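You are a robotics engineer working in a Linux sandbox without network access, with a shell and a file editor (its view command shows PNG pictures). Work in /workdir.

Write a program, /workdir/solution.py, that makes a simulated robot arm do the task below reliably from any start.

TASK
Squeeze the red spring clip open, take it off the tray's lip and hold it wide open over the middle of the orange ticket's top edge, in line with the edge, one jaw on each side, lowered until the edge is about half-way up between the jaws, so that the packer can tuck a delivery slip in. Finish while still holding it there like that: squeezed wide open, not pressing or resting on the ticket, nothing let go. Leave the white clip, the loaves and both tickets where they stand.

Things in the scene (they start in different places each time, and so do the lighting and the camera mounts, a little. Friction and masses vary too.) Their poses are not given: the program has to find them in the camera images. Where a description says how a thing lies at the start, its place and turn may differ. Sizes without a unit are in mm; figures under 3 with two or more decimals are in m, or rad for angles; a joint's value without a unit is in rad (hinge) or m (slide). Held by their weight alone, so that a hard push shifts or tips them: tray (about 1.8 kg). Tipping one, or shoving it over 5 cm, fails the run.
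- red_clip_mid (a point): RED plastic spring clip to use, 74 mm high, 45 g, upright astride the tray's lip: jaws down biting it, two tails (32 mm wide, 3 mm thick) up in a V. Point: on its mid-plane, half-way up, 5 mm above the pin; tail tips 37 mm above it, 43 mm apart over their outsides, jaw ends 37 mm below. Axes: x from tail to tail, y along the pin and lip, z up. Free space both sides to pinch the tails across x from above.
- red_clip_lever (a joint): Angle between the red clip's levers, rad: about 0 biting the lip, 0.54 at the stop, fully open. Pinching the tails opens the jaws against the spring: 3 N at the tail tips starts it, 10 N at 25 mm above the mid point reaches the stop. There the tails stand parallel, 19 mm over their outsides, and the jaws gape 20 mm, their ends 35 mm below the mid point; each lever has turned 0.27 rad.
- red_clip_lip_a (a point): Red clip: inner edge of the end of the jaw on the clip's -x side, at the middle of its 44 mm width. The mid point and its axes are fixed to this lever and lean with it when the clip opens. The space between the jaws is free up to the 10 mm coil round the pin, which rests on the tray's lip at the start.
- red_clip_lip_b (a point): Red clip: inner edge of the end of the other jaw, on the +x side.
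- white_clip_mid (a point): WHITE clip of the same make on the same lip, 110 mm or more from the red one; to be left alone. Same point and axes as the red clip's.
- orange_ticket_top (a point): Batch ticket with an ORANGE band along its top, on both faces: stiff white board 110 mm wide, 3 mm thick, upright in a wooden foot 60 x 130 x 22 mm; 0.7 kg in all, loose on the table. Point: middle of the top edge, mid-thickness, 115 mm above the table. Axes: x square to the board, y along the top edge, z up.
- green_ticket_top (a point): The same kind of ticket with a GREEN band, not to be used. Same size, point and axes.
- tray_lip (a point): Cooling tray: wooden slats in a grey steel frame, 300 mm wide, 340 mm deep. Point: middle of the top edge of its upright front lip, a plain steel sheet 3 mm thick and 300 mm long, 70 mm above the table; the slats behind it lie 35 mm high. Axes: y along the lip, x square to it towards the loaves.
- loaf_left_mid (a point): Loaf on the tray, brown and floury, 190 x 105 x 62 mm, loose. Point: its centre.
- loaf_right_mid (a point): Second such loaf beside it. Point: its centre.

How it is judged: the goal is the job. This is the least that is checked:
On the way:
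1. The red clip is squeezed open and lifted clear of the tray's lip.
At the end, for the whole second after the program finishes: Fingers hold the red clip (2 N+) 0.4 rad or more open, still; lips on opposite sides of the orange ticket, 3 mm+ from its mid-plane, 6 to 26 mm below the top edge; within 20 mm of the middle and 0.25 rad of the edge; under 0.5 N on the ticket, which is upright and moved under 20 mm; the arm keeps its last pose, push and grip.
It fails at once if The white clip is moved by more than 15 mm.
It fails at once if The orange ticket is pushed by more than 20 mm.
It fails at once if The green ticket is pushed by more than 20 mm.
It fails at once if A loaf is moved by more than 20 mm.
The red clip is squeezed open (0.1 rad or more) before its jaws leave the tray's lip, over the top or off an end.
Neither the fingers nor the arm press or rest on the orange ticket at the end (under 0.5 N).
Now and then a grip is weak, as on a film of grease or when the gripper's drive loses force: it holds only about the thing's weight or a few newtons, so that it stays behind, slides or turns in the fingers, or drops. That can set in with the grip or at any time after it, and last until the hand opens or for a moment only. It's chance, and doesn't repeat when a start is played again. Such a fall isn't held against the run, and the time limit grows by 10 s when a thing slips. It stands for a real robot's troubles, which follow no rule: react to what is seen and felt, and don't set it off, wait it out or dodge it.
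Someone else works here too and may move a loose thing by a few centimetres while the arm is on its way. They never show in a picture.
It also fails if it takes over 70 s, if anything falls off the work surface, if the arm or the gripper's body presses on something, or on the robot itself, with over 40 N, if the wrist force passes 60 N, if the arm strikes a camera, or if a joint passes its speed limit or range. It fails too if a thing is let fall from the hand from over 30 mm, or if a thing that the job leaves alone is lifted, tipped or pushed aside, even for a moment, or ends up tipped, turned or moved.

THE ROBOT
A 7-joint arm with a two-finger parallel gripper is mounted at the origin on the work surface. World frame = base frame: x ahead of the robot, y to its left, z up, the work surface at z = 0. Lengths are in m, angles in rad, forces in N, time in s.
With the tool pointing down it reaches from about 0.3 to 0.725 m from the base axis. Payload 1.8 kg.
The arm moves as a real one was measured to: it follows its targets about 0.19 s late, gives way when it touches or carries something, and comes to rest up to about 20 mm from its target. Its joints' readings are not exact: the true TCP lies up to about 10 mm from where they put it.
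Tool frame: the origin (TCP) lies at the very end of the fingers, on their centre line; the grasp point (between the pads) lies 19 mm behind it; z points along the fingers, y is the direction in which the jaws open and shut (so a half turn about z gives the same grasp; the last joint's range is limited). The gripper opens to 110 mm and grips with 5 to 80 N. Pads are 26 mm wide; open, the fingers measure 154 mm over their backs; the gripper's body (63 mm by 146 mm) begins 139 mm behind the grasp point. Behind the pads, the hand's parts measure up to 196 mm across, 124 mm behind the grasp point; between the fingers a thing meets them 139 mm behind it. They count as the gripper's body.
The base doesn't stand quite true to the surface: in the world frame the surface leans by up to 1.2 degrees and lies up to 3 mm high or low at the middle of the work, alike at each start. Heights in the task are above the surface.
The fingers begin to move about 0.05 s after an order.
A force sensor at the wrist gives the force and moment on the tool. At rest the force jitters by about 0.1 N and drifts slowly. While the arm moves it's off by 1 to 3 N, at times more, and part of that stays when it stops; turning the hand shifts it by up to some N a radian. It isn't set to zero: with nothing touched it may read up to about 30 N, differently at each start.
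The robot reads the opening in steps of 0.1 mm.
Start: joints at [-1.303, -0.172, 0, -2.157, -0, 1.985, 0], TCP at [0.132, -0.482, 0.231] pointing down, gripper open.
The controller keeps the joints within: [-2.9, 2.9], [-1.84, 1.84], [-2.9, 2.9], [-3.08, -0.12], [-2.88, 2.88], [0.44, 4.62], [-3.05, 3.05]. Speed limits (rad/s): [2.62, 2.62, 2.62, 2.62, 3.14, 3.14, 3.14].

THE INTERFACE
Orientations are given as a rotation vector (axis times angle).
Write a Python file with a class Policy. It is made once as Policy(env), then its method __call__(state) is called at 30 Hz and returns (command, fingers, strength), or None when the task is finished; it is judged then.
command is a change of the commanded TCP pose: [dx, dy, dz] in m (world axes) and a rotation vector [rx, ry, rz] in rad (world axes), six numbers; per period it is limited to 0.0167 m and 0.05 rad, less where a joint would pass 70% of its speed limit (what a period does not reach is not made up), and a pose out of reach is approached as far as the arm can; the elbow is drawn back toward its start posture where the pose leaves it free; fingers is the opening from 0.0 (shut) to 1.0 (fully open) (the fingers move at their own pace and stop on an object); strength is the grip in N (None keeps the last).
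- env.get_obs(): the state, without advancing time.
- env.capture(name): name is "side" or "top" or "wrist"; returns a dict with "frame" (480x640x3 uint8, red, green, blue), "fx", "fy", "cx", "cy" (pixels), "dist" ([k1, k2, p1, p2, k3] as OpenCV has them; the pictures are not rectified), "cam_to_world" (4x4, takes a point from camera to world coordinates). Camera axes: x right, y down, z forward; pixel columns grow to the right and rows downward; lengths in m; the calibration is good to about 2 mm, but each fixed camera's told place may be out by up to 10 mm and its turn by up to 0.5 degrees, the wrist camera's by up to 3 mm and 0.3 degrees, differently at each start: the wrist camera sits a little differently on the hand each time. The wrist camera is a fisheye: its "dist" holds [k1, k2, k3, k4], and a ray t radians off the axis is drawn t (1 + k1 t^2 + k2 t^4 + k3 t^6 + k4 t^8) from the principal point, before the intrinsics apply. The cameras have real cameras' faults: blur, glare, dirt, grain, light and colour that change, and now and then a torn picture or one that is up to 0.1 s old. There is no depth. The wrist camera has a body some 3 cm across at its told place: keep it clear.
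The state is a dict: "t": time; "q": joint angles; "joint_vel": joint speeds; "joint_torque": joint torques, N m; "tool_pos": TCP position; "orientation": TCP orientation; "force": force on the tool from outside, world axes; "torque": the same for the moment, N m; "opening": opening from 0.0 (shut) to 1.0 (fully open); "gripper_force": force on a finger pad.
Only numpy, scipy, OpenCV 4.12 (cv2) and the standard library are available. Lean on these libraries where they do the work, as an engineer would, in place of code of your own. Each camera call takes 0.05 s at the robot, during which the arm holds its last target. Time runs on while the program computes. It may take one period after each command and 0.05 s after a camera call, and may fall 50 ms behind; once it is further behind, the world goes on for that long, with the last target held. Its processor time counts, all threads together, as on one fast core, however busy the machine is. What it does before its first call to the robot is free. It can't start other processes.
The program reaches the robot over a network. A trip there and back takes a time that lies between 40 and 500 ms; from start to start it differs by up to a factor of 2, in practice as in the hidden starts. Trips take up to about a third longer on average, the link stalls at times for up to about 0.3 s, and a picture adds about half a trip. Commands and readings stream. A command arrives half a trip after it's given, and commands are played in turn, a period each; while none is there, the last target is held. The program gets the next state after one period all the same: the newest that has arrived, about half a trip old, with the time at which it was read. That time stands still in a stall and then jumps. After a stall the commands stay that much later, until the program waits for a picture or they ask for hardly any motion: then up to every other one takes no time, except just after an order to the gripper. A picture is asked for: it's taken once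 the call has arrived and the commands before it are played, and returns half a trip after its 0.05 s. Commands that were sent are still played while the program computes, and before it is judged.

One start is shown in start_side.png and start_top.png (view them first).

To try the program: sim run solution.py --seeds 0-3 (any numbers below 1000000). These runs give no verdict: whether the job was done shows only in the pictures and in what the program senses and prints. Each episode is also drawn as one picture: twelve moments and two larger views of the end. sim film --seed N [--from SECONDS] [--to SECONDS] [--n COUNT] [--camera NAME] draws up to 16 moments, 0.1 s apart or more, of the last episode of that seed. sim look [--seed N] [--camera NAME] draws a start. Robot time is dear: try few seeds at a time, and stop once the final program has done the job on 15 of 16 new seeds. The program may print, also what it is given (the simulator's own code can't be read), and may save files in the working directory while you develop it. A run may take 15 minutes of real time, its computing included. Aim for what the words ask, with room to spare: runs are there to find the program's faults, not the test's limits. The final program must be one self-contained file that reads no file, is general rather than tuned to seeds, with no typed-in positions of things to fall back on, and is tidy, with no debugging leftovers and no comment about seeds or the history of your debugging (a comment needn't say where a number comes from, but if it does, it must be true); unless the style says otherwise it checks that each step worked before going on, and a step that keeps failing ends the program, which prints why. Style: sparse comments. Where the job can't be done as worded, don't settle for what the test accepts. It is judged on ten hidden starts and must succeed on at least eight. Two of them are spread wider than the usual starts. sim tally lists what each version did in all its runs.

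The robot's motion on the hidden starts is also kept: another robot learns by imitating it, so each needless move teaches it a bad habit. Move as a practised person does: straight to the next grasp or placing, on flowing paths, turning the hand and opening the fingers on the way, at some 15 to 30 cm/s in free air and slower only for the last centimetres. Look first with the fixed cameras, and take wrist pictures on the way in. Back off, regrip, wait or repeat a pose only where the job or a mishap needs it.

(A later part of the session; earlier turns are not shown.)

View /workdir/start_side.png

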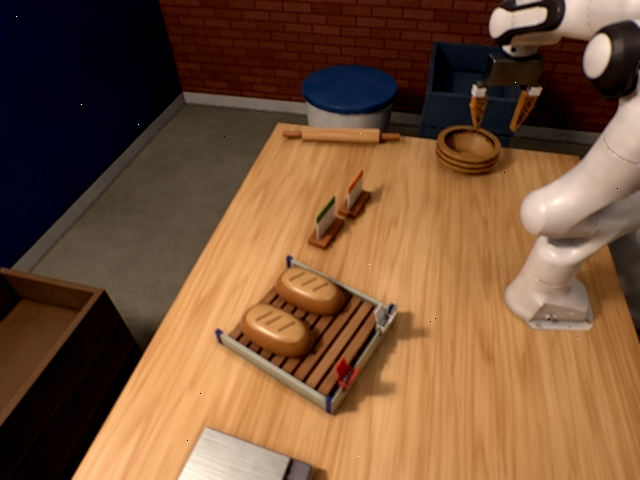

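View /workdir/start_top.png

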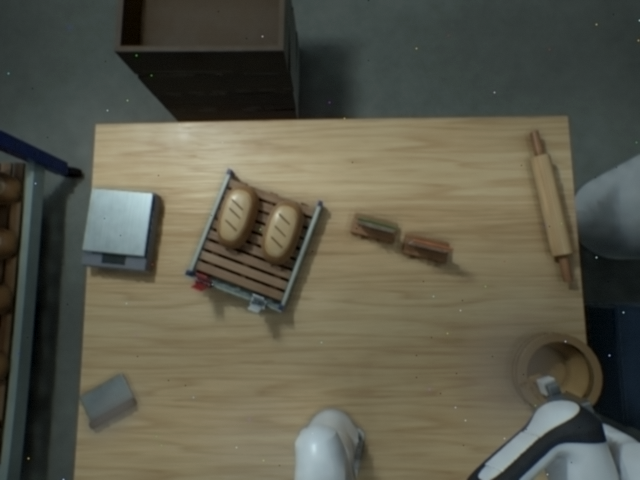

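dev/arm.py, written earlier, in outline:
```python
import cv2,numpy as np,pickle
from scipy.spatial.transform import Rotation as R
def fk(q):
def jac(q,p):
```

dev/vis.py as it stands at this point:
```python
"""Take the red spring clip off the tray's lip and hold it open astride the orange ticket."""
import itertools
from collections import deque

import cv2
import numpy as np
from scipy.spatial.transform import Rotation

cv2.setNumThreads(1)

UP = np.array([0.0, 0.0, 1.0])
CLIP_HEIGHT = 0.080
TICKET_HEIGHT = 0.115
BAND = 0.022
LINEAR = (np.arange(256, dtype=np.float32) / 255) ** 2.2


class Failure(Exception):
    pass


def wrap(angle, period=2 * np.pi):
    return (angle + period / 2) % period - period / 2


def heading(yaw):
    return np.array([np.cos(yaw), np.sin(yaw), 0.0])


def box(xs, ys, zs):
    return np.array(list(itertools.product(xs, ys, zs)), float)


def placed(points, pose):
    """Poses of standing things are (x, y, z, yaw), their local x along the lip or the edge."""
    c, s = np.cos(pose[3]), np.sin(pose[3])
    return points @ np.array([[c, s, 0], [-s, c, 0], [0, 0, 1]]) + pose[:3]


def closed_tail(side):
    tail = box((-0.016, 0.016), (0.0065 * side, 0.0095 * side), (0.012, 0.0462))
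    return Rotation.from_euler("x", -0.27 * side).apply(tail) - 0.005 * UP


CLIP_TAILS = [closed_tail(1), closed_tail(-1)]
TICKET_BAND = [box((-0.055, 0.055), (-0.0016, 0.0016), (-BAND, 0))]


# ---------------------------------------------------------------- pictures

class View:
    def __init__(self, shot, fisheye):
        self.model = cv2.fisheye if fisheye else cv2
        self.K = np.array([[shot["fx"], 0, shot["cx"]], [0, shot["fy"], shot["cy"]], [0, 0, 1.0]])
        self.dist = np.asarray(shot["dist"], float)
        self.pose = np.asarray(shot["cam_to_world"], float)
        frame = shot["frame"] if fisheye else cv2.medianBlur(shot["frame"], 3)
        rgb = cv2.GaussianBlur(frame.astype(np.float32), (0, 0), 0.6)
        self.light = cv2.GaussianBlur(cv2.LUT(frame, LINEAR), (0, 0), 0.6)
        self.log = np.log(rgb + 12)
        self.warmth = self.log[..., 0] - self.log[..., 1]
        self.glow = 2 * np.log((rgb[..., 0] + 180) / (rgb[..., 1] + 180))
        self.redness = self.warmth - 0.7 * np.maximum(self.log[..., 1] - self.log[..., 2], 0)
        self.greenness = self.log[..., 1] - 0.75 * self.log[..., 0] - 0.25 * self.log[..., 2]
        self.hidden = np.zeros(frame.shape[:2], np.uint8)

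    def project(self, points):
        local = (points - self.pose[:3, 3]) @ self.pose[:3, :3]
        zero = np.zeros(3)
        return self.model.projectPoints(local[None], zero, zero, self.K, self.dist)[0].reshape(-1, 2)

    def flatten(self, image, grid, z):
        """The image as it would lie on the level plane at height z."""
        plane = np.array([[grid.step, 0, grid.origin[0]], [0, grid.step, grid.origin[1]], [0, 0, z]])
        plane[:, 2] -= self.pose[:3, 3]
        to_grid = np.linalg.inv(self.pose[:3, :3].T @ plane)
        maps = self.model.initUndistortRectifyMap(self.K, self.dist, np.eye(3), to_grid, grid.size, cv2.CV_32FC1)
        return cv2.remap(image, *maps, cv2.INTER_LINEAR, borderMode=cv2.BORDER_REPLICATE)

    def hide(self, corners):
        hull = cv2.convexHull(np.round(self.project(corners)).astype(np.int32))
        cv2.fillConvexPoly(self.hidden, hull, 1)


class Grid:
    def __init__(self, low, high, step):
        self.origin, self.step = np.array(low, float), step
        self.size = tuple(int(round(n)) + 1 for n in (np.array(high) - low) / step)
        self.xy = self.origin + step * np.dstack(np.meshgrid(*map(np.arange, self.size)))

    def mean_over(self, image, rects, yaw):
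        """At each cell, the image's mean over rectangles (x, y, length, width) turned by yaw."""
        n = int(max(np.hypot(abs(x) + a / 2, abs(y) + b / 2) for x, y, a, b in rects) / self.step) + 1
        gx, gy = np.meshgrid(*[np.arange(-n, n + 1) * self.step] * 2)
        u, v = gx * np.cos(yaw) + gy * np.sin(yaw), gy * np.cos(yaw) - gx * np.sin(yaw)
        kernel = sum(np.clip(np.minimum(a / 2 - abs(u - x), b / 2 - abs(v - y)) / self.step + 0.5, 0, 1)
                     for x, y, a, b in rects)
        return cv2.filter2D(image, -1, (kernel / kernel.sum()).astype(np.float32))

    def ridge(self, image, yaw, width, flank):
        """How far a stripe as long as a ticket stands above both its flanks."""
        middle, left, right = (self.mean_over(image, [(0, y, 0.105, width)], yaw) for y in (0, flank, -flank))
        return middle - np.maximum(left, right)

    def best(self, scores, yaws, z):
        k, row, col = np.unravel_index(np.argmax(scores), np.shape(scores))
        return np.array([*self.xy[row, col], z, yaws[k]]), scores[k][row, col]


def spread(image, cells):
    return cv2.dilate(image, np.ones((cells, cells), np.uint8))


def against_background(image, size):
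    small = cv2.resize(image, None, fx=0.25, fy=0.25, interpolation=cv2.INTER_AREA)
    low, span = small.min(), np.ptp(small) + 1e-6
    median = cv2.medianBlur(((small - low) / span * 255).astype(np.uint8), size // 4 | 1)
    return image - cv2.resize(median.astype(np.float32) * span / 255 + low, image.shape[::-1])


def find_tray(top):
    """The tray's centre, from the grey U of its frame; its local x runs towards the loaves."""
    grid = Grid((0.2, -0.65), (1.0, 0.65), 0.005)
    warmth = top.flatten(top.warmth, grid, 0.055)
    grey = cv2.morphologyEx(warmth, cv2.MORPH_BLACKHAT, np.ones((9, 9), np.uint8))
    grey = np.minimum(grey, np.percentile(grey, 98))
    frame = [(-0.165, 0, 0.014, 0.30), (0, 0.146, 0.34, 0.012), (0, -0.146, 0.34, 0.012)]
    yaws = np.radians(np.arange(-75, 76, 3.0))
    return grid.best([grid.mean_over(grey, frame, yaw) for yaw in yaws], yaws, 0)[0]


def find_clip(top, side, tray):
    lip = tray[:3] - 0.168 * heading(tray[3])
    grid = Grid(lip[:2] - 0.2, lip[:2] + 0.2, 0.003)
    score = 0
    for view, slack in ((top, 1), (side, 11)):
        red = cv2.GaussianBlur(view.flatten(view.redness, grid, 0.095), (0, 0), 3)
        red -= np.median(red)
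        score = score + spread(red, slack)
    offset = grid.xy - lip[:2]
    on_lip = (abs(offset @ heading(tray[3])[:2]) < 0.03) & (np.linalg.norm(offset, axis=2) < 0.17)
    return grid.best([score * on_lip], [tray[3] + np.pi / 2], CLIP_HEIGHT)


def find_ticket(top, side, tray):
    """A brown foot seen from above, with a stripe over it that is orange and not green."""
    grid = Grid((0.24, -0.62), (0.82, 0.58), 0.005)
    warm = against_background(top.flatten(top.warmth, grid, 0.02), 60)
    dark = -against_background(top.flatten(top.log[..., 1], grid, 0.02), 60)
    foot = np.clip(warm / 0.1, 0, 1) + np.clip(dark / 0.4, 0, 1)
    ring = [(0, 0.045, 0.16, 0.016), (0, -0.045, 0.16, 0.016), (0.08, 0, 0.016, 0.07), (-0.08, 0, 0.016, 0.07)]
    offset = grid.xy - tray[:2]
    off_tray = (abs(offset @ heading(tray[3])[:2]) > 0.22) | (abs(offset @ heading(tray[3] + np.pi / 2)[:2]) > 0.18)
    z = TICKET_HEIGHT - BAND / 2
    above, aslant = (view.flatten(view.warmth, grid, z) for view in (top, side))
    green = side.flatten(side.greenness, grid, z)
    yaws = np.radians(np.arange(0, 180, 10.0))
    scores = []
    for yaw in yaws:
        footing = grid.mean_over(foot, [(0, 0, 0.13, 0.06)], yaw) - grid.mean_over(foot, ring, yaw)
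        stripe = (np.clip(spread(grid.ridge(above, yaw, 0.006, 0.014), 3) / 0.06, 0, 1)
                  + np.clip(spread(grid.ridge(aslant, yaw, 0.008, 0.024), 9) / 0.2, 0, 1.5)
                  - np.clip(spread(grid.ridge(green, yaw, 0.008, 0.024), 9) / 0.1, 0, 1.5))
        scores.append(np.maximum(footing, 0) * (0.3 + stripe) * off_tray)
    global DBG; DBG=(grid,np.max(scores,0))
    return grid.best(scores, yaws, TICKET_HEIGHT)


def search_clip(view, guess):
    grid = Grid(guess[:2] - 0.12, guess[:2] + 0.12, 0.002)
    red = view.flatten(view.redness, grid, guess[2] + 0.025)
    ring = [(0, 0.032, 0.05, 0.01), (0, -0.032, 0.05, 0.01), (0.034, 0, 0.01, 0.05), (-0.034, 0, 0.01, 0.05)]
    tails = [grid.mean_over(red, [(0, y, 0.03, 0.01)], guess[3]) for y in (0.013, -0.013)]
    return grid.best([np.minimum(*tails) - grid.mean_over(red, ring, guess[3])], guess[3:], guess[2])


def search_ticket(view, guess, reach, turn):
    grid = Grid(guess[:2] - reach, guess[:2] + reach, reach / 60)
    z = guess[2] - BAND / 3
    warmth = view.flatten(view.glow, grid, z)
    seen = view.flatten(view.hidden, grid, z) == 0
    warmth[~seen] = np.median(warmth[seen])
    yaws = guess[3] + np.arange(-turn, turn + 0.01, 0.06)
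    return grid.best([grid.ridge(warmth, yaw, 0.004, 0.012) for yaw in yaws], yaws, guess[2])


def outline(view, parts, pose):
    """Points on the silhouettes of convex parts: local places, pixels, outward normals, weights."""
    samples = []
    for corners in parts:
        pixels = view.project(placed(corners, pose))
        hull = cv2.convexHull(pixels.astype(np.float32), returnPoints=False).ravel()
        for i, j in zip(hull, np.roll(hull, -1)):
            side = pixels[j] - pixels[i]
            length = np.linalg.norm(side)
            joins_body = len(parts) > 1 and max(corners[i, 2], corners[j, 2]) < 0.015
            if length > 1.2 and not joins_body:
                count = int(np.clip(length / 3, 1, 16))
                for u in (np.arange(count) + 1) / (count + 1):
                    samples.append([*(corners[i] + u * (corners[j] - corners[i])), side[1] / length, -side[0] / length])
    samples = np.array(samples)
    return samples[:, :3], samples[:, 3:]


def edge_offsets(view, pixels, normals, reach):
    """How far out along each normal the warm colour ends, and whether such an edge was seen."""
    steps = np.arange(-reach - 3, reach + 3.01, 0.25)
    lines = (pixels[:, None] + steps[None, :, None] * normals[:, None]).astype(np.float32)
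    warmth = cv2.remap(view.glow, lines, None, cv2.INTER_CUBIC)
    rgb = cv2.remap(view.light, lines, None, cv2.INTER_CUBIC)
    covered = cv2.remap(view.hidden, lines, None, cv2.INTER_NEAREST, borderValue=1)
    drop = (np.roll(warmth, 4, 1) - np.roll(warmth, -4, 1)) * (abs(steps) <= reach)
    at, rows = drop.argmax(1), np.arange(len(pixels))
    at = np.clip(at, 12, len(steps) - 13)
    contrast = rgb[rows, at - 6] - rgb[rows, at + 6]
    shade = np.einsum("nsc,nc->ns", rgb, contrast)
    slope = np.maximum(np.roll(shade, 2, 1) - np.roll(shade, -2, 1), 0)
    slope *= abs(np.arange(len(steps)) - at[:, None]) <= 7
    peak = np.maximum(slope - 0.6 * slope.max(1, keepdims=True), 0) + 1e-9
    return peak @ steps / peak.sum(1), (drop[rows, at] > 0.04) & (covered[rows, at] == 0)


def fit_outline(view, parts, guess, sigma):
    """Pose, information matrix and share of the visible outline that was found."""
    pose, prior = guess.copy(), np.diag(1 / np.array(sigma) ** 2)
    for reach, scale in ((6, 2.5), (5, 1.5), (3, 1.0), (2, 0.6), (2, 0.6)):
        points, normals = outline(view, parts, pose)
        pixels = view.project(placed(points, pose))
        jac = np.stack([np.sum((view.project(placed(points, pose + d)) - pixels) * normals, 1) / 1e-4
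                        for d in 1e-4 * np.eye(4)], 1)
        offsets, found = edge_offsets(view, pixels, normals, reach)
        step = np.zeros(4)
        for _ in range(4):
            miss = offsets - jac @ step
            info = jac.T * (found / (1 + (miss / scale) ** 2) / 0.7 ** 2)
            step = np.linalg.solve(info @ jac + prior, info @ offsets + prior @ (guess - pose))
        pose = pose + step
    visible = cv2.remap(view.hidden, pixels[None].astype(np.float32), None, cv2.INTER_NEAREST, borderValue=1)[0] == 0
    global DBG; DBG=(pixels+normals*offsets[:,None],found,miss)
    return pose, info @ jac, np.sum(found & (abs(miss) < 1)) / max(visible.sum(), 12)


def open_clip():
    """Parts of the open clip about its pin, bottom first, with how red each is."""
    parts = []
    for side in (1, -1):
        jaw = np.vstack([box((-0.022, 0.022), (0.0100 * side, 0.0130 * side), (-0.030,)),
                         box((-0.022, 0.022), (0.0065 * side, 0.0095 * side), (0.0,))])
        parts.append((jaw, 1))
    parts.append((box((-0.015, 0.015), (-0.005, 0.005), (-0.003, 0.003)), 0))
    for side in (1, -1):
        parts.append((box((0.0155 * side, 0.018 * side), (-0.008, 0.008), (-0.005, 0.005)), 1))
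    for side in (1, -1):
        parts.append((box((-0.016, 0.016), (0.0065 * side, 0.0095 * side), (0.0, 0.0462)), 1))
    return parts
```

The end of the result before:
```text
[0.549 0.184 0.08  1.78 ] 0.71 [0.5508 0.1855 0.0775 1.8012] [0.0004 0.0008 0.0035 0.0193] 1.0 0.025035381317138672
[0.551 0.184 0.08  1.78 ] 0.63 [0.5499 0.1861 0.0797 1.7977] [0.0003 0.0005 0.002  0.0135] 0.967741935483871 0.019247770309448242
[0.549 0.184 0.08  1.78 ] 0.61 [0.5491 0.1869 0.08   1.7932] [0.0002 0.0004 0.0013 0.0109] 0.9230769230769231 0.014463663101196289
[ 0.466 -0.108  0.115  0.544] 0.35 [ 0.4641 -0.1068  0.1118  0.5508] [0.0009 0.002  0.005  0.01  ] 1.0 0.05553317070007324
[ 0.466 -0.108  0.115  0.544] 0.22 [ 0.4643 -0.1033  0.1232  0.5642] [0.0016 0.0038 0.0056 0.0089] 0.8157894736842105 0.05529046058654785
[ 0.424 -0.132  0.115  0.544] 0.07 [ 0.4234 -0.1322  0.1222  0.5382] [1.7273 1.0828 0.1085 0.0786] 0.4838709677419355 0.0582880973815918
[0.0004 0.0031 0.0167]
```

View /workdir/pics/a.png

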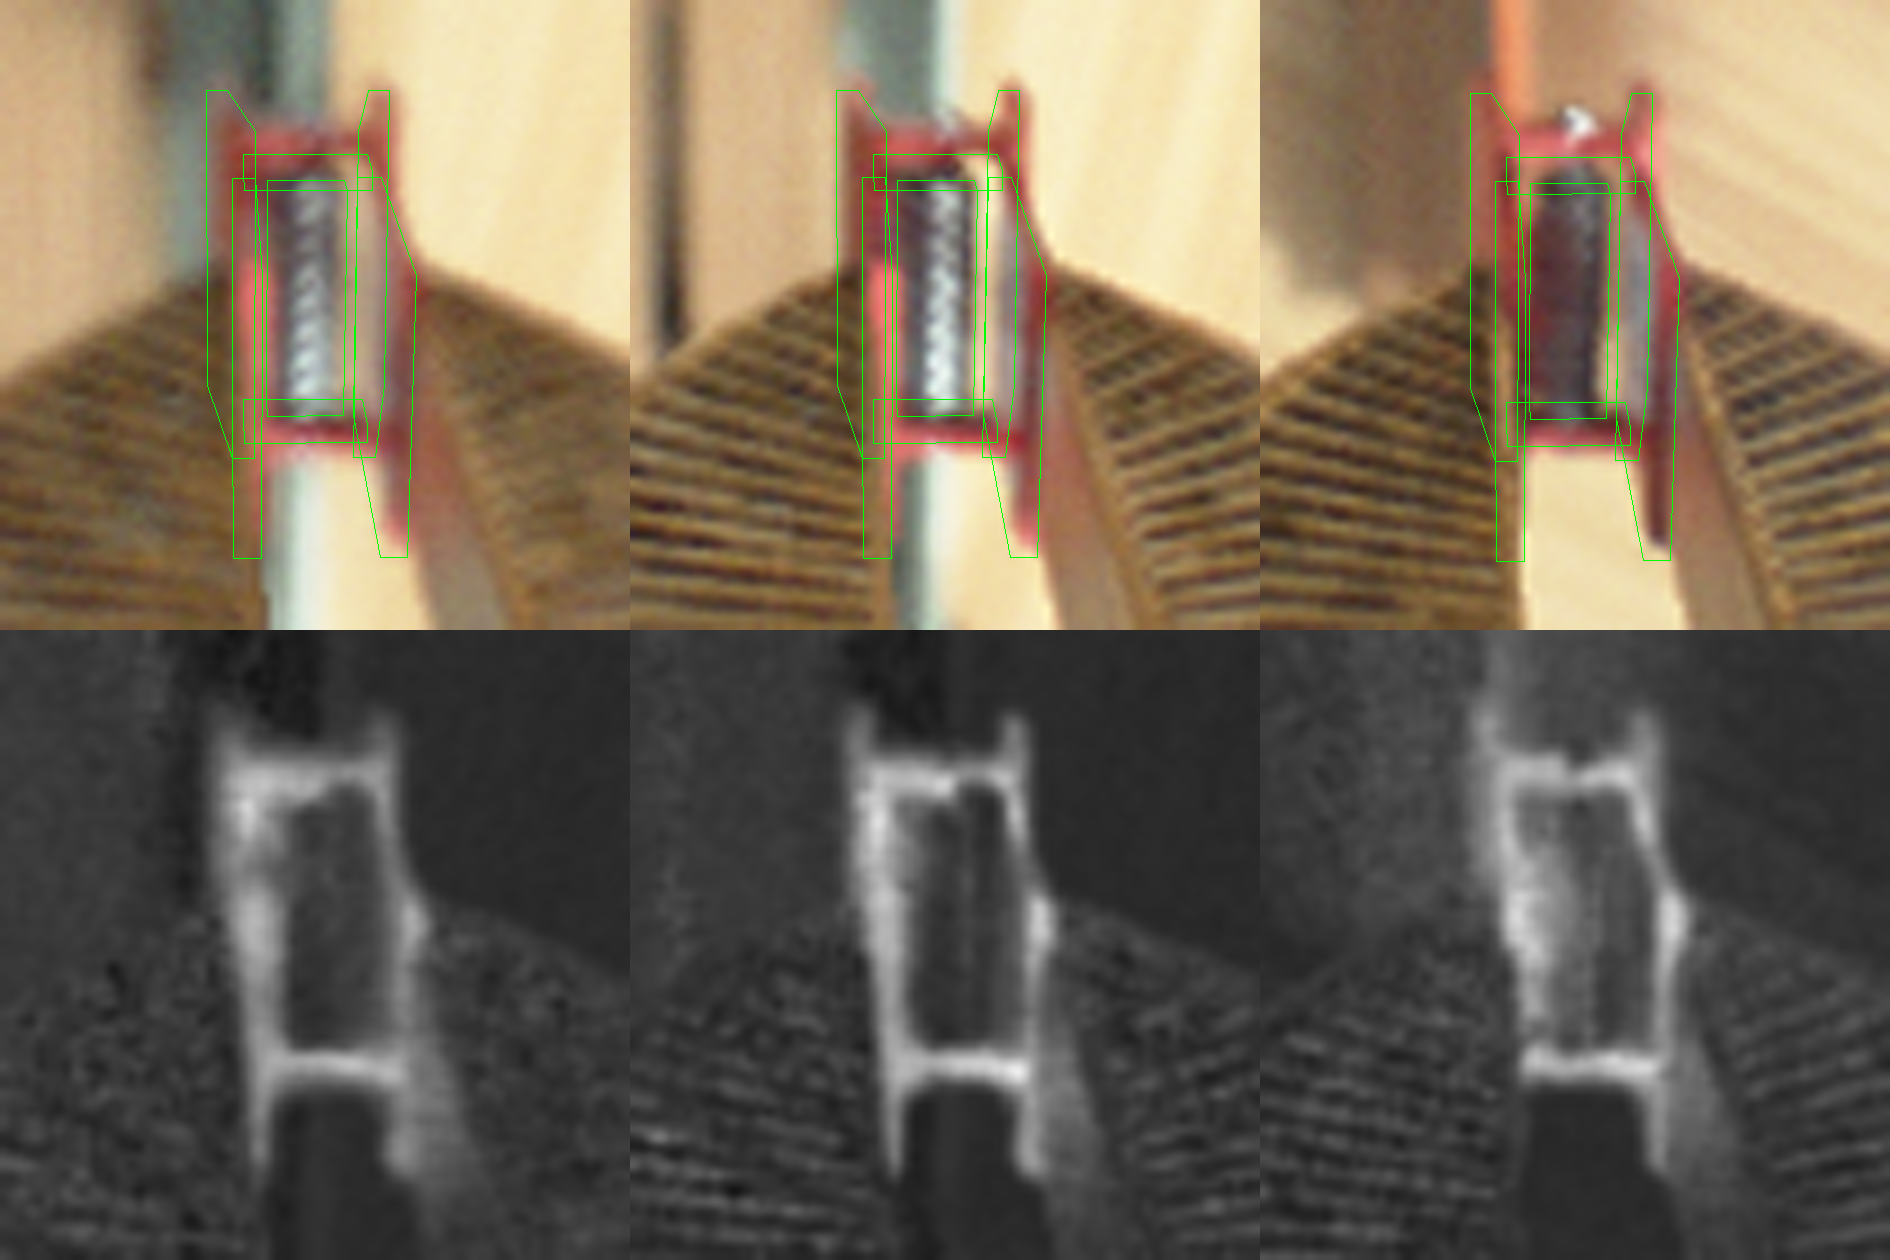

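```bash
cd /workdir; cat > dev/mot.py <<'E'
from vis import *
# ---------------------------------------------------------------- motion

DT = 1 / 30
LINKS = [(0, 0.333, 0), (0, 0, -1), (0, 0.316, 1), (0.0825, 0, 1), (-0.0825, 0.384, -1), (0, 0, 1), (0.088, 0, 1)]
STICTION = np.array([0.004, 0.013, 0.004, 0.017, 0.012, 0.018, 0.015])
GAIN = 1.3
SWING=0.003
RATE=0.3


def jacobian(q, point):
    frame, columns = np.eye(4), []
    for (a, d, twist), angle in zip(LINKS, q):
        ct, c, s = 1 - abs(twist), np.cos(angle), np.sin(angle)
        frame = frame @ np.array([[c, -s, 0, a], [s * ct, c * ct, -twist, -twist * d],
                                  [s * twist, c * twist, ct, ct * d], [0, 0, 0, 1]])
        columns.append((frame[:3, 2], point - frame[:3, 3]))
    axes, arms = np.array(columns).transpose(1, 0, 2)
    return np.vstack([np.cross(axes, arms).T, axes.T])


def pointing_down(yaw):
    return Rotation.from_euler("xz", [np.pi, yaw])


def rounded_path(points, radius):
    path = [points[0]]
    u = np.linspace(0, 1, 16)[:, None]
    for before, corner, after in zip(points, points[1:], points[2:]):
        a, b = (corner + (end - corner) * min(0.5, radius / (np.linalg.norm(end - corner) + 1e-9))
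                for end in (before, after))
        path.extend((1 - u) ** 2 * a + 2 * u * (1 - u) * corner + u ** 2 * b)
    return np.array(path + [points[-1]])


class Arm:
    """Leads a point of the hand along smooth paths, making up for joint friction and sag."""

    def __init__(self, state):
        self.state = state
        self.sent_pos, self.sent_rot = state["tool_pos"].copy(), self.rot
        self.goal, self.goal_rot = self.sent_pos.copy(), self.sent_rot
        self.point = np.zeros(3)
        self.trim = np.zeros(3)
        self.lean = np.zeros(7)
        self.owed = np.zeros(7)
        self.delay = 0.42
        self.clock = self.read_at = state["t"]
        self.history = deque([(self.clock, *self.goal)], maxlen=60)
        self.fingers = 1.0

    @property
    def rot(self):
        return Rotation.from_rotvec(self.state["orientation"])

    @property
    def pos(self):
        return self.state["tool_pos"] + self.rot.apply(self.point)

    @property
    def velocity(self):
        return jacobian(self.state["q"], self.pos)[:3] @ self.state["joint_vel"]

    def lead(self, point):
        shift = self.goal_rot.apply(point - self.point)
        self.goal, self.point = self.goal + shift, np.array(point)
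        self.history = deque(((t, *(np.array(p) + shift)) for t, *p in self.history), maxlen=60)

    def past_goal(self, ago):
        past = np.array(self.history)
        return np.array([np.interp(self.state["t"] - ago, past[:, 0], column) for column in past[:, 1:].T])

    def step(self, goal, goal_rot):
        now = self.state["t"]
        elapsed, self.read_at = min(now - self.read_at, 2 * DT), now
        self.clock = np.clip(self.clock + DT, now, now + 0.35)
        self.history.append((self.clock, *goal))

        error = self.past_goal(self.delay) - self.pos
        flow = (self.past_goal(self.delay - 0.15) - self.past_goal(self.delay + 0.15)) / 0.3
        error -= flow * (error @ flow) / (flow @ flow + 0.015 ** 2)
        nudge = GAIN * elapsed * np.clip(error, -0.008, 0.008) / (1 + flow @ flow / 0.1 ** 2)
        nudge = np.clip(self.trim + nudge, -0.025, 0.025) - self.trim
        self.trim += nudge

        # Each joint sticks until its target is a little way ahead, so the target leans the way it is to turn.
        q = self.state["q"]
        twist = np.r_[goal - self.goal + nudge, (goal_rot * self.goal_rot.inv()).as_rotvec()]
        self.owed = np.clip(self.owed + np.linalg.pinv(jacobian(q, self.pos)) @ twist / SWING, -1, 1)
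        self.lean += RATE * (self.owed - self.lean)
        extra = jacobian(q, self.state["tool_pos"]) @ (STICTION * self.lean)

        self.goal, self.goal_rot = goal, goal_rot
        pos = goal - goal_rot.apply(self.point) + self.trim + extra[:3]
        turn = (Rotation.from_rotvec(extra[3:]) * goal_rot * self.sent_rot.inv()).as_rotvec()
        shift = pos - self.sent_pos
        shift /= max(1, np.linalg.norm(shift) / 0.016)
        turn /= max(1, np.linalg.norm(turn) / 0.048)
        self.sent_pos, self.sent_rot = self.sent_pos + shift, Rotation.from_rotvec(turn) * self.sent_rot
        return np.r_[shift, turn]

    def move(self, points, rot, speed=0.28, radius=0.15, turn_from=0.0):
        path = rounded_path([self.goal, *points], radius)
        along = np.r_[0, np.cumsum(np.linalg.norm(np.diff(path, axis=0), axis=1))]
        start, turn = self.goal_rot, (rot * self.goal_rot.inv()).as_rotvec()
        ramp = np.clip(np.sqrt(along[-1] / 0.4), 0.2, 0.6)
        duration = max(along[-1] / speed + ramp, 2 * ramp, 1.4 * np.linalg.norm(turn) / (1 - turn_from))
        times = np.arange(DT / 2, duration, DT)
        pace = np.sin(np.pi / 2 * np.minimum(1, np.minimum(times, duration - times) / ramp)) ** 2
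        for u in np.cumsum(pace) / pace.sum():
            w = np.clip((u - turn_from) / (1 - turn_from), 0, 1)
            w = w * w * (3 - 2 * w) if turn_from else w
            goal = np.array([np.interp(u * along[-1], along, column) for column in path.T])
            yield self.step(goal, Rotation.from_rotvec(w * turn) * start)

    def stay(self, seconds):
        for _ in range(round(seconds / DT)):
            yield self.step(self.goal, self.goal_rot)
E
cat > dev/lsim.py <<'E'
import mot as M,numpy as np,sys
from arm import fk
from scipy.spatial.transform import Rotation as R
from multiprocessing import Pool
def pose(q):
    T,_,_=fk(q);return T[:3,3]+T[:3,2]*.3483,R.from_matrix(T[:3,:3])
Q0=np.array([-1.303,-.172,0,-2.157,0,1.985,0])
def ikstep(q,p,r,ns=.01):
    x,rr=pose(q);J=M.jacobian(q,x);Ji=np.linalg.pinv(J)
    return q+Ji@np.r_[p-x,(r*rr.inv()).as_rotvec()]+ns*(np.eye(7)-Ji@J)@(Q0-q)*1
def run(a):
    seed,ff,gain,swing=a;rg=np.random.default_rng(seed)
    M.STICTION=np.array([0.005,0.017,0.005,0.022,0.018,0.024,0.02])*ff;M.GAIN=gain;M.SWING=swing
    b=np.array([.006,.017,.006,.022,.02,.024,.02])*rg.uniform(.75,1.25,7);bias=rg.normal(0,.005,7);nd=rg.integers(7,12)
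    tk=np.array([rg.uniform(.42,.6),rg.uniform(-.35,0),.115]);yaw=rg.uniform(-2.8,0);u=M.heading(yaw);n=np.cross(M.UP,u)
    p0=tk+[0,.3,.1];q=Q0.copy();q[0]=0;q[6]=1.5
    for i in range(30):q=ikstep(q,p0,M.pointing_down(-1.5),.3)
    qc=q.copy();v=np.zeros(7);t=0;buf=[qc]*nd
    def st():
        x,r=pose(q);return dict(t=t,q=q.copy(),joint_vel=v.copy(),tool_pos=x,orientation=r.as_rotvec())
    A=M.Arm(st());A.lead(np.array([0,0,.043]));cp,cr=pose(q);rec=[];out=[]
    def prog():
        rot=M.pointing_down(yaw)
        yield from A.move([tk-u*.09+n*.03+M.UP*.04],rot);yield from A.stay(.15)
        for i in range(9):yield None
        yield from A.move([tk+M.UP*.03,tk+M.UP*.012],rot,.15,.03);yield from A.stay(.4)
        for i in range(9):yield None
        out.append((A.pos-tk)@n);tk[:]+=n*rg.normal(0,.0015);k=len(rec)
        yield from A.move([tk+M.UP*.006,tk-M.UP*.015],rot,.04,.01);yield from A.stay(.7)
        for i in range(15):yield None
        r=np.array(rec[k:])-tk;out.append(np.abs(r[r[:,2]<0]@n).max(initial=0));out.append(r[-1]@n);out.append(r[-1,2]+.015);out.append(np.linalg.norm((A.rot*rot.inv()).as_rotvec()))
    for c in prog():
        if c is not None: cp=cp+c[:3];cr=R.from_rotvec(c[3:])*cr
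        qc=ikstep(qc,cp,cr);buf.append(qc);x=buf.pop(0);w=13;dt=1/240
        for i in range(8):
            v2=v+dt*w*w*(x-bias-q);f=dt*w*w*b;v=np.sign(v2)*np.maximum(abs(v2)-f,0)/(1+dt*w*w*.13);q=q+v*dt
        t+=1/30;A.state=st();rec.append(A.pos)
    return out
if __name__=='__main__':
    with Pool(4) as P:
        for cfg in [(0,1.3,.003),(0,2,.003),(.5,1.3,.003),(.75,1.3,.003),(.75,1.3,.008),(.75,.8,.003),(.75,1.8,.008),(.9,1.3,.008),(.75,1.3,.015)]:
            o=np.abs(P.map(run,[(s,*cfg) for s in range(40)]))*1e3
            print(cfg,'rms',np.sqrt((o**2).mean(0)).round(1),'max',o.max(0).round(1))
E
export OMP_NUM_THREADS=1 OPENBLAS_NUM_THREADS=1; time python3 dev/lsim.py
```

```text
(0, 1.3, 0.003) rms [ 5.2  5.5  2.5  5.  26.1] max [11.3 11.6  8.1 10.5 49.6]
(0, 2, 0.003) rms [ 6.1  5.7  3.4  4.2 25.5] max [12.1 10.8  7.7 11.2 42. ]
(0.5, 1.3, 0.003) rms [ 3.9  3.9  1.5  2.3 18.1] max [ 8.3 10.1  4.8  5.7 32.6]
(0.75, 1.3, 0.003) rms [ 3.5  3.4  2.1  1.4 17.4] max [ 8.1  9.1  9.1  3.7 32.2]
(0.75, 1.3, 0.008) rms [ 4.5  3.4  1.9  1.8 16.8] max [12.   9.   9.   4.1 30.8]
(0.75, 0.8, 0.003) rms [ 3.2  2.4  1.   1.3 15.4] max [ 8.3  5.3  5.   3.3 32.3]
(0.75, 1.8, 0.008) rms [ 5.2  4.2  2.5  2.4 18.6] max [14.4 10.   9.2  7.2 33.5]
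(0.9, 1.3, 0.008) rms [ 4.8  3.4  1.8  2.1 17.2] max [13.2  7.3  6.5  4.8 28.7]
(0.75, 1.3, 0.015) rms [ 4.9  4.1  1.7  2.1 16.4] max [12.5 12.8  7.7  4.1 31.1]

real	0m13.761s
user	0m45.170s
sys	0m0.146s
```

```bash
cd /workdir; python3 - <<'E'
s=open('dev/mot.py').read()
s=s.replace("error = self.past_goal(self.delay) - self.pos","error = np.mean([self.past_goal(self.delay + d) for d in (-WIN, 0, WIN)], 0) - self.pos").replace("flow @ flow / 0.1 ** 2","flow @ flow / V0 ** 2").replace("RATE=0.3","RATE=0.3;WIN=.15;V0=.1")
open('dev/mot.py','w').write(s)
s=open('dev/lsim.py').read()
s=s.replace("seed,ff,gain,swing=a;","seed,ff,gain,swing,M.WIN,M.V0=a;")
i=s.index("for cfg in");j=s.index("\n",i)
s=s[:i]+"for cfg in [(.75,g,sw,w,v) for g,sw in ((0,.003),(.5,.003),(.9,.003),(.9,.001)) for w,v in ((.15,.1),(.15,.03),(0,.03)) if g or w==0]+[(.9,.7,.002,.15,.05),(.6,.9,.002,.15,.05)]:"+s[j:]
open('dev/lsim.py','w').write(s)
E
export OMP_NUM_THREADS=1 OPENBLAS_NUM_THREADS=1; time python3 dev/lsim.py
```

```text
(0.75, 0, 0.003, 0, 0.03) rms [ 4.4  4.   3.7  4.5 17.6] max [12.6  9.2  9.2  9.8 41.9]
(0.75, 0.5, 0.003, 0.15, 0.1) rms [ 3.3  2.1  1.1  1.8 15. ] max [ 9.4  4.5  3.9  4.2 32.5]
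(0.75, 0.5, 0.003, 0.15, 0.03) rms [ 3.6  2.3  1.4  2.2 15.3] max [10.   5.3  3.6  5.  32.8]
(0.75, 0.5, 0.003, 0, 0.03) rms [ 3.6  2.3  1.4  2.2 15.3] max [10.1  5.3  3.6  5.  32.8]
(0.75, 0.9, 0.003, 0.15, 0.1) rms [ 3.2  2.5  1.2  1.1 15.6] max [ 7.6  5.7  5.7  3.2 31.4]
(0.75, 0.9, 0.003, 0.15, 0.03) rms [ 3.4  2.3  0.8  1.3 15.3] max [ 8.3  5.3  3.6  3.5 31.9]
(0.75, 0.9, 0.003, 0, 0.03) rms [ 3.4  2.3  0.8  1.3 15.4] max [ 8.4  5.3  3.7  3.5 32.2]
(0.75, 0.9, 0.001, 0.15, 0.1) rms [ 2.8  2.8  1.8  1.2 17.1] max [ 6.   6.6  6.1  2.9 35.4]
(0.75, 0.9, 0.001, 0.15, 0.03) rms [ 3.1  2.6  1.4  1.4 16.7] max [ 7.8  5.4  4.4  3.8 34.2]
(0.75, 0.9, 0.001, 0, 0.03) rms [ 3.1  2.6  1.4  1.4 16.9] max [ 7.8  5.6  4.5  3.9 36.2]
(0.9, 0.7, 0.002, 0.15, 0.05) rms [ 3.3  2.3  1.1  1.1 15.6] max [ 8.3  4.5  3.2  3.8 33.1]
(0.6, 0.9, 0.002, 0.15, 0.05) rms [ 3.4  2.8  1.2  2.2 16.8] max [ 7.9  7.   5.5  4.8 33. ]

real	0m19.585s
user	1m4.680s
sys	0m0.142s
```

```bash
cd /workdir; python3 - <<'E'
v=open('dev/vis.py').read();m=open('dev/mot.py').read()
import re
v=re.sub(r"    global DBG.*\n","",v)
v=v[:v.index("def open_clip")]
m=m.replace("from vis import *\n","").replace("GAIN = 1.3\nSWING=0.003\nRATE=0.3;WIN=.15;V0=.1\n","")
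m=m.replace("np.mean([self.past_goal(self.delay + d) for d in (-WIN, 0, WIN)], 0)","self.past_goal(self.delay)").replace("GAIN *","0.8 *").replace("V0","0.05").replace("SWING","0.003").replace("RATE","0.3")
m=m.replace("[0.004, 0.013, 0.004, 0.017, 0.012, 0.018, 0.015]","[0.004, 0.013, 0.004, 0.017, 0.014, 0.019, 0.016]")
v+='''def clip_skeleton():
    """Points about the open clip's pin that look red from the wrist (weight > 0) and that don't (< 0)."""
    lines = [((0.0187, -0.007, 0.002), (0.0187, 0.007, 0.002), 1.5),
             ((-0.0187, -0.007, 0.002), (-0.0187, 0.007, 0.002), 1.5),
             ((0.012, 0, 0.005), (-0.012, 0, 0.005), -0.5)]
    for s in (1, -1):
        lines += [((0.021, 0.009 * s, -0.008), (0.021, 0.0115 * s, -0.028), 1.0),
                  ((0.016, 0.008 * s, 0.005), (0.016, 0.008 * s, 0.044), 0.7),
                  ((0.015, 0.0078 * s, 0.046), (-0.015, 0.0078 * s, 0.046), 1.0),
                  ((0.025, 0.0115 * s, -0.030), (0.029, 0.0115 * s, -0.030), -0.4),
                  ((-0.019, 0.0078 * s, 0.046), (-0.022, 0.0078 * s, 0.046), -0.3)]
    return (np.vstack([np.linspace(a, b, 7) for a, b, _ in lines]), np.repeat([w / 7 for *_, w in lines], 7))


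def held_points(points, holds):
    """A hold is the pin's place in the tool frame and the clip's swing about the pads' normal."""
    x, y, z, swing = np.reshape(holds, (4, -1, 1))
    px, py, pz = (points * [1, -1, -1]).T
    c, s = np.cos(swing), np.sin(swing)
    return np.stack([x + c * px + s * pz, y + py, z - s * px + c * pz], -1)


def fit_hold(view, guess, reach):
    points, weights = clip_skeleton()
    lines = cv2.GaussianBlur(view.redness, (0, 0), 0.7) - cv2.GaussianBlur(view.redness, (0, 0), 3.5)
    lines = np.tanh(lines / 0.2)

    def cost(holds):
        pixels = view.project(view.from_tool(held_points(points, holds).reshape(-1, 3)))
        seen = ndimage.map_coordinates(lines, pixels.T[::-1], order=1).reshape(-1, len(weights))
        stray = (np.reshape(holds, (4, -1)).T - guess) / [0.006, 0.01, 0.012, 0.25]
        return 0.012 * np.log1p(np.sum(stray ** 2, 1)) - seen @ weights / weights[weights > 0].sum()

    bounds = np.c_[guess - reach, guess + reach]
    fit = optimize.differential_evolution(cost, bounds, x0=guess, popsize=10, maxiter=30, seed=0, polish=False,
                                          vectorized=True, updating="deferred")
    return fit.x, -fit.fun


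class Track:
    """Kalman estimate of a standing thing's pose."""

    def __init__(self, pose):
        self.pose = pose
        self.cov = np.diag([0.03, 0.03, 0.01, 0.2]) ** 2

    def update(self, pose, info, velocity):
        lag = np.r_[0.05 * velocity, 0]
        noise = np.linalg.inv(info + np.diag([0.02, 0.02, 0.03, 0.1]) ** 0 * 0 + np.diag(1 / FIT_SIGMA ** 2)) + np.outer(lag, lag)
        self.cov += np.diag([0.002, 0.002, 0.0005, 0.01]) ** 2
        change = pose - self.pose
        if change @ np.linalg.solve(self.cov + noise, change) > 20:
            self.cov += np.diag([0.03, 0.03, 0.002, 0.2]) ** 2
        gain = self.cov @ np.linalg.inv(self.cov + noise)
        self.pose, self.cov = self.pose + gain @ change, self.cov - gain @ self.cov


'''.replace(" + np.diag([0.02, 0.02, 0.03, 0.1]) ** 0 * 0","")
v=v.replace("def fit_outline(view, parts, guess, sigma):","def fit_outline(view, parts, guess):").replace("np.array(sigma)","FIT_SIGMA").replace("BAND = 0.022","BAND = 0.022\nFIT_SIGMA = np.array([0.02, 0.02, 0.02, 0.1])")
v=v.replace("from scipy.spatial","from scipy import ndimage, optimize\nfrom scipy.spatial")
v=v.replace('''
    def hide(self, corners):
        hull = cv2.convexHull(np.round(self.project(corners)).astype(np.int32))
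        cv2.fillConvexPoly(self.hidden, hull, 1)
''','''

class WristView(View):
    def __init__(self, shot, camera_in_tool, gap):
        super().__init__(shot, True)
        self.tool = self.pose @ np.linalg.inv(camera_in_tool)
        for s in (1, -1):
            self.hide(np.vstack([box((-0.014, 0.014), (s * (gap / 2 - 0.003), s * (gap / 2 + 0.007)), (0.002,)),
                                 box((-0.017, 0.017), (s * (gap / 2 - 0.003), s * (gap / 2 + 0.036)), (-0.11,))]))
        self.hide(box((-0.032, 0.035), np.linspace(-0.1, 0.1, 9), (-0.155,)))

    def from_tool(self, points):
        return points @ self.tool[:3, :3].T + self.tool[:3, 3]

    def to_tool(self, point):
        return (point - self.tool[:3, 3]) @ self.tool[:3, :3]

    def hide(self, corners):
        hull = cv2.convexHull(np.round(self.project(self.from_tool(corners))).astype(np.int32))
        cv2.fillConvexPoly(self.hidden, hull, 1)
''')
p='''

# ---------------------------------------------------------------- the job

STROKE = 0.110
GRIP = 30.0
READY_GAP = 0.076
GRASP_ABOVE_MID = 0.006
JAW_ENDS = np.array([[0.0, 0.0, -0.030]])
DEPTH = 0.015


class Slipped(Exception):
    pass


class Policy:
    def __init__(self, env):
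        self.env = env
        self.arm = Arm(env.get_obs())
        self.camera_in_tool = None
        self.hold = None
        self.steps = self.job()

    def __call__(self, state):
        self.arm.state = state
        try:
            command = next(self.steps, None)
        except Failure as failure:
            print("Giving up:", failure)
            return None
        return None if command is None else (command, self.arm.fingers, GRIP)

    @property
    def gap(self):
        return self.arm.state["opening"] * STROKE

    def job(self):
        self.survey()
        yield from self.reach_clip()
        yield from self.squeeze()
        yield from self.carry()
        yield from self.lower()

    def survey(self):
        arm = self.arm
        tool = np.eye(4)
        tool[:3, :3], tool[:3, 3] = arm.rot.as_matrix(), arm.state["tool_pos"]
        for _ in range(3):
            top, side = (View(self.env.capture(name), False) for name in ("top", "side"))
            tray = find_tray(top)
            clip, redness = find_clip(top, side, tray)
            ticket, likeness = find_ticket(top, side, tray)
            self.note("survey", tray, clip, redness, ticket, likeness)
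            if redness > 0.35 and likeness > 0.8:
                self.clip, self.ticket = Track(clip), Track(ticket)
                self.camera_in_tool = np.linalg.inv(tool) @ self.env.capture("wrist")["cam_to_world"]
                return
        raise Failure("the red clip and the orange ticket are not both to be seen")

    def note(self, *a):
        pass

    def look(self):
        shot = self.env.capture("wrist")
        self.arm.state = self.env.get_obs()
        view = WristView(shot, self.camera_in_tool, self.gap)
        self.note("look", view, shot)
        return view

    def hand_yaw(self, yaw, place, wish):
        """Of the two equal ways to line the hand up, the one nearest the wish that the last joint allows."""
        bearing = np.arctan2(place[1], place[0])
        options = [bearing + wrap(yaw + half - bearing) for half in (0, np.pi)]
        return min(options, key=lambda option: abs(option - wish) + 10 * (abs(option - bearing) > 2.8))

    def line_up(self, track, wish):
        track.pose[3] = self.hand_yaw(track.pose[3], track.pose, wish)

    def settle(self, tolerance, patience=2.5):
        """Waits until the hand is at its goal, within a tolerance in tool axes."""
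        arm = self.arm
        for _ in range(round(patience / DT)):
            error = arm.goal_rot.inv().apply(arm.pos + 0.15 * arm.velocity - arm.goal)
            if np.all(abs(error) < tolerance) and np.linalg.norm(arm.velocity) < 0.025:
                return
            yield from arm.stay(DT)

    def see_clip(self):
        for _ in range(3):
            view = self.look()
            guess, redness = search_clip(view, self.clip.pose)
            pose, info, share = fit_outline(view, CLIP_TAILS, guess)
            self.note("clip", pose, redness, share, self.arm.velocity)
            if redness > 0.15 and share > 0.6:
                self.clip.update(pose, info, self.arm.velocity)
                return
        raise Failure("the wrist camera does not find the red clip")

    def reach_clip(self):
        arm, clip = self.arm, self.clip
        self.line_up(clip, arm.rot.as_euler("xyz")[2])
        over = clip.pose[:3] + 0.1 * UP
        via = (arm.goal + over) / 2
        via[:2] *= max(1, 0.46 / np.linalg.norm(via[:2]))
        via[2] = arm.goal[2]
        arm.fingers = READY_GAP / STROKE
        yield from arm.move([via, over], pointing_down(clip.pose[3]), radius=0.5)
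        yield from arm.stay(0.1)
        self.see_clip()
        grasp = clip.pose[:3] + GRASP_ABOVE_MID * UP
        yield from arm.move([grasp + 0.05 * UP, grasp], pointing_down(clip.pose[3]), 0.15)
        yield from arm.stay(0.25)
        for _ in range(4):
            self.see_clip()
            grasp = clip.pose[:3] + GRASP_ABOVE_MID * UP
            error = arm.goal_rot.inv().apply(arm.pos + 0.1 * arm.velocity - grasp)
            self.note("grasp error", error, clip.pose)
            if np.all(abs(error) < [0.005, 0.004, 0.004]):
                return
            yield from arm.move([grasp], pointing_down(clip.pose[3]), 0.08)
            yield from self.settle([0.003, 0.0025, 0.003])
            if np.linalg.norm(error) < 0.012:
                return
        raise Failure("the fingers do not come to rest beside the clip's tails")

    def squeeze(self):
        arm = self.arm
        for gap in np.r_[np.linspace(READY_GAP, 0.046, 5), np.linspace(0.043, 0.008, 11)]:
            arm.fingers = gap / STROKE
            yield arm.step(arm.goal, arm.goal_rot)
        arm.fingers = 0.0
        yield from arm.stay(0.1)
        view = self.look()
        guess = np.r_[view.to_tool(self.clip.pose[:3] - 0.005 * UP), 0]
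        guess[1] = 0
        self.seen_hold, score = fit_hold(view, guess, np.array([0.006, 0.006, 0.004, 0.06]))
        self.hold = guess.copy()
        self.hold[:2] = self.seen_hold[:2]
        self.note("hold", guess, self.seen_hold, score, self.gap, arm.state["gripper_force"])

    def holding(self, steps):
        for command in steps:
            if not 0.012 < self.gap < 0.023:
                raise Failure("slipped")
            yield command

    def look_past_clip(self):
        view = self.look()
        seen, score = fit_hold(view, self.seen_hold, np.array([0.004, 0.002, 0.006, 0.1]))
        self.note("hold now", seen, seen - self.seen_hold, score)
        view.hide(held_points(box((-0.027, 0.027), (-0.017, 0.017), (-0.031, 0.047)), self.hold)[0])
        return view

    def carry(self):
        arm, ticket = self.arm, self.ticket
        arm.lead(held_points(JAW_ENDS, self.hold)[0, 0])
        way = ticket.pose[:3] - arm.goal
        course = np.arctan2(way[1], way[0])
        self.line_up(ticket, course)
        # The camera leads, so that it sees the whole ticket ahead of the clip.
        lookout = ticket.pose[:3] - 0.1 * heading(ticket.pose[3] + np.clip(wrap(course - ticket.pose[3]), -0.8, 0.8))
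        lookout[2] = TICKET_HEIGHT + 0.045
        lifted = np.r_[arm.goal[:2], lookout[2] + 0.005]
        total = lifted[2] - arm.goal[2] + np.linalg.norm(lookout - lifted)
        yield from self.holding(arm.move([lifted, lookout], pointing_down(ticket.pose[3]), 0.25, 0.06, 0.05 / total))
        yield from self.holding(arm.stay(0.15))
        for _ in range(3):
            view = self.look_past_clip()
            guess, stripe = search_ticket(view, ticket.pose, 0.09, 0.5)
            pose, info, share = fit_outline(view, TICKET_BAND, guess)
            self.note("ticket", pose, stripe, share, arm.velocity)
            if stripe > 0.05 and share > 0.6:
                ticket.update(pose, info, arm.velocity)
                return
        raise Failure("the wrist camera does not find the orange ticket")

    def see_edge(self):
        view = self.look_past_clip()
        pose, info, share = fit_outline(view, TICKET_BAND, self.ticket.pose)
        if share > 0.5:
            self.ticket.update(pose, info, self.arm.velocity)
        error = pointing_down(self.ticket.pose[3]).inv().apply(self.arm.pos - self.ticket.pose[:3])
        self.note("edge", pose, share, self.ticket.pose, np.sqrt(np.diag(self.ticket.cov)), error)
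        return error

    def lower(self):
        arm, ticket = self.arm, self.ticket
        top = ticket.pose[:3]
        yield from self.holding(arm.move([top + 0.04 * UP, top + 0.014 * UP], pointing_down(ticket.pose[3]), 0.18, 0.04))
        yield from self.holding(arm.stay(0.25))
        error = self.see_edge()
        top, rot = ticket.pose[:3], pointing_down(ticket.pose[3])
        if abs(error[1]) > 0.0035:
            yield from self.holding(arm.move([top + 0.01 * UP], rot, 0.05))
            yield from self.holding(self.settle([0.008, 0.0025, 0.006]))
        yield from self.holding(arm.move([top + 0.004 * UP, top - DEPTH * UP], rot, 0.04))
        yield from self.holding(self.settle([0.006, 0.002, 0.003]))
        self.see_edge()
'''
open('solution.py','w').write(v+m+p)
E
cat > dev/wrap.py <<'E'
import sys,pickle,os,time,numpy as np
sys.path.insert(0,'/workdir')
import solution as S
np.set_printoptions(precision=4,suppress=True,linewidth=200)
TOUCH=True
class Env:
    def __init__(s,e,rec): s.e=e;s.rec=rec
    def get_obs(s): return s.e.get_obs()
    def capture(s,n):
        c=s.e.capture(n); s.rec.append(('shot',n,c,s.e.get_obs())); return c
class Policy(S.Policy):
    def __init__(s,env):
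        s.rec=[];s.log=[];s.done=False;s.fn='/workdir/data/r_%d_%d.pkl'%(time.time(),np.random.default_rng().integers(1e6))
        super().__init__(Env(env,s.rec))
    def note(s,k,*a):
        if k=='look': return
        s.rec.append((k,*a)); print('%.1f'%s.arm.state['t'],k,*[np.round(x,4) if not isinstance(x,str) else x for x in a])
    def job(s):
        yield from super().job()
        print('DONE %.1f'%s.arm.state['t'])
        if TOUCH: yield from s.touch()
    def touch(s):
        A=s.arm;P=[];F=[]
        for i in range(30):
            yield np.zeros(6);P.append(A.pos);F.append(A.state['force'])
        p0=np.mean(P[-5:],0);R=A.goal_rot;print('creep',R.inv().apply(p0-P[0])*1e3)
        g0=A.goal.copy();out=[]
        for ax,sg in((1,1),(2,1)):
            d=R.apply(np.eye(3)[ax]*sg);tr=[]
            for i in range(130):
                yield A.step(A.goal+d*.007/30,R);tr.append(((A.pos-p0)@d,-A.state['force']@d))
                T=np.array(tr)
                if i>25 and T[-2:,1].min()-np.median(T[-22:-6,1])>1.3: break
            base=np.median(T[-22:-6,1]);k=np.nonzero(T[:,1]<base+.5)[0][-1];out.append(T[k,0]*1e3 if i<129 else np.nan);s.rec.append(('touch',T))
            if ax==1: yield from A.move([g0],R,.05);yield from A.stay(.4)
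        print('TRUTH lateral %.1f depth %.1f'%(8.5-out[0],25-out[1]))
    def __call__(s,st):
        try: r=super().__call__(st)
        except Exception:
            pickle.dump((s.rec,s.log),open(s.fn,'wb'));print(s.fn);raise
        s.log.append((st,s.arm.goal,s.arm.pos,s.arm.trim.copy(),s.arm.fingers))
        if r is None or len(s.log)%150==0: pickle.dump((s.rec,s.log),open(s.fn,'wb'))
        if len(s.log)==1:print(s.fn)
        return r
E
sim run dev/wrap.py --seeds 0-1
```

```text
seed 0: ran (29.32 s, 0.61 s of it while the program computed)
  peaks (forces smoothed over 0.04 s; joint_speed as a share of its limit): {'wrist_N': 6.81, 'joint_speed': 0.34}
  printed:
    0.0 survey [0.695  0.295  0.     0.2094] [0.5587 0.1921 0.08   1.7802] 1.0853 [ 0.465  -0.105   0.115   0.5236] 2.2232
    /workdir/data/r_1799221614_202487.pkl
    5.3 clip [ 0.5505  0.1857  0.0771 -1.3433] 0.6656 1.0 [ 0.0136 -0.0157 -0.0002]
    7.0 clip [ 0.5488  0.1872  0.0815 -1.3414] 0.6893 0.9412 [ 0.0069 -0.0006 -0.0017]
    7.0 grasp error [0.004  0.0083 0.0178] [ 0.5486  0.1875  0.0797 -1.3476]
    8.8 clip [ 0.5491  0.1869  0.0807 -1.3413] 0.672 0.9412 [0.0023 0.0001 0.0044]
    8.8 grasp error [-0.0031  0.0002  0.0016] [ 0.5491  0.187   0.0804 -1.3429]
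    9.8 hold [0.0019 0.     0.0135 0.    ] [ 0.0016  0.0014  0.0154 -0.0547] 0.5969 0.0173 29.8979
    12.3 hold now [ 0.0028  0.0008  0.0107 -0.0991] [ 0.0011 -0.0006 -0.0047 -0.0444] 0.614
    12.3 ticket [ 0.4666 -0.1048  0.1265 -2.5748] 0.2684 0.9722 [-0.0008  0.002  -0.0028]
    14.2 hold now [-0.0004  0.0024  0.0212 -0.0788] [-0.0021  0.001   0.0058 -0.024 ] 0.6086
    14.2 edge [ 0.4669 -0.1049  0.1307 -2.5797] 0.5 [ 0.4667 -0.105   0.1253 -2.5748] [0.0006 0.0006 0.0032 0.0064] [ 0.0104  0.0039 -0.0036]
    18.2 hold now [ 0.0002  0.0023  0.0193 -0.0286] [-0.0015  0.0008  0.0039  0.0262] 0.6014
    18.2 edge [ 0.467  -0.1046  0.1322 -2.5844] 0.75 [ 0.4668 -0.104   0.1259 -2.5765] [0.0009 0.0006 0.003  0.0112] [ 0.0012 -0.0004  0.0165]
    DONE 18.2
    creep [0.5849 0.5183 0.6054]
    TRUTH lateral nan depth 7.9
seed 1: ran (31.12 s, 0.57 s of it while the program computed)
  peaks (forces smoothed over 0.04 s; joint_speed as a share of its limit): {'wrist_N': 4.55, 'joint_speed': 0.23}
  printed:
    0.0 survey [0.57   0.27   0.     0.2618] [0.3937 0.3145 0.08   1.8326] 1.4073 [ 0.41   -0.09    0.115   1.0472] 2.2422
    /workdir/data/r_1799221614_651371.pkl
    5.5 clip [ 0.3978  0.3042  0.0696 -1.3053] 0.7224 1.0 [ 0.0099 -0.0074 -0.0017]
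    7.2 clip [ 0.3944  0.3079  0.0682 -1.3324] 0.7731 0.875 [ 0.0035  0.0057 -0.0004]
    7.2 grasp error [0.0065 0.0065 0.0128] [ 0.3948  0.3072  0.071  -1.3072]
    8.9 clip [ 0.3961  0.3058  0.0784 -1.2921] 0.7466 0.963 [-0.0123 -0.0117 -0.012 ]
    8.9 grasp error [0.0011 0.0044 0.0098] [ 0.3956  0.3058  0.0764 -1.2945]
    11.8 hold [0.0009 0.     0.0148 0.    ] [-0.0003 -0.0007  0.011  -0.0086] 0.5745 0.0173 29.8645
    14.5 hold now [ 0.0012 -0.0012  0.0076 -0.0986] [ 0.0015 -0.0006 -0.0035 -0.0899] 0.6553
    14.5 ticket [ 0.4178 -0.1002  0.1227 -2.0739] 0.2367 1.0 [-0.003   0.0017 -0.0028]
    16.5 hold now [ 0.0003 -0.0004  0.012  -0.0123] [ 0.0006  0.0002  0.001  -0.0037] 0.6565
    16.5 edge [ 0.418  -0.0997  0.1266 -2.0734] 0.5833 [ 0.418  -0.0996  0.1224 -2.0743] [0.0007 0.0009 0.003  0.0113] [ 0.0081  0.0054 -0.0042]
    20.6 hold now [ 0.0012 -0.0008  0.0091  0.0166] [ 0.0015 -0.0002 -0.002   0.0252] 0.6224
    20.6 edge [ 0.4173 -0.0999  0.1276 -2.071 ] 0.6667 [ 0.4174 -0.0997  0.1225 -2.0745] [0.0007 0.0008 0.003  0.0142] [ 0.     -0.0009  0.0159]
    DONE 20.6
    creep [-0.047  -0.0053 -0.0908]
    TRUTH lateral nan depth 12.0
seed 0 drawn, picture: /workdir/pics/film_16_0.png
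seed 1 drawn, picture: /workdir/pics/film_16_1.png
2 run
```

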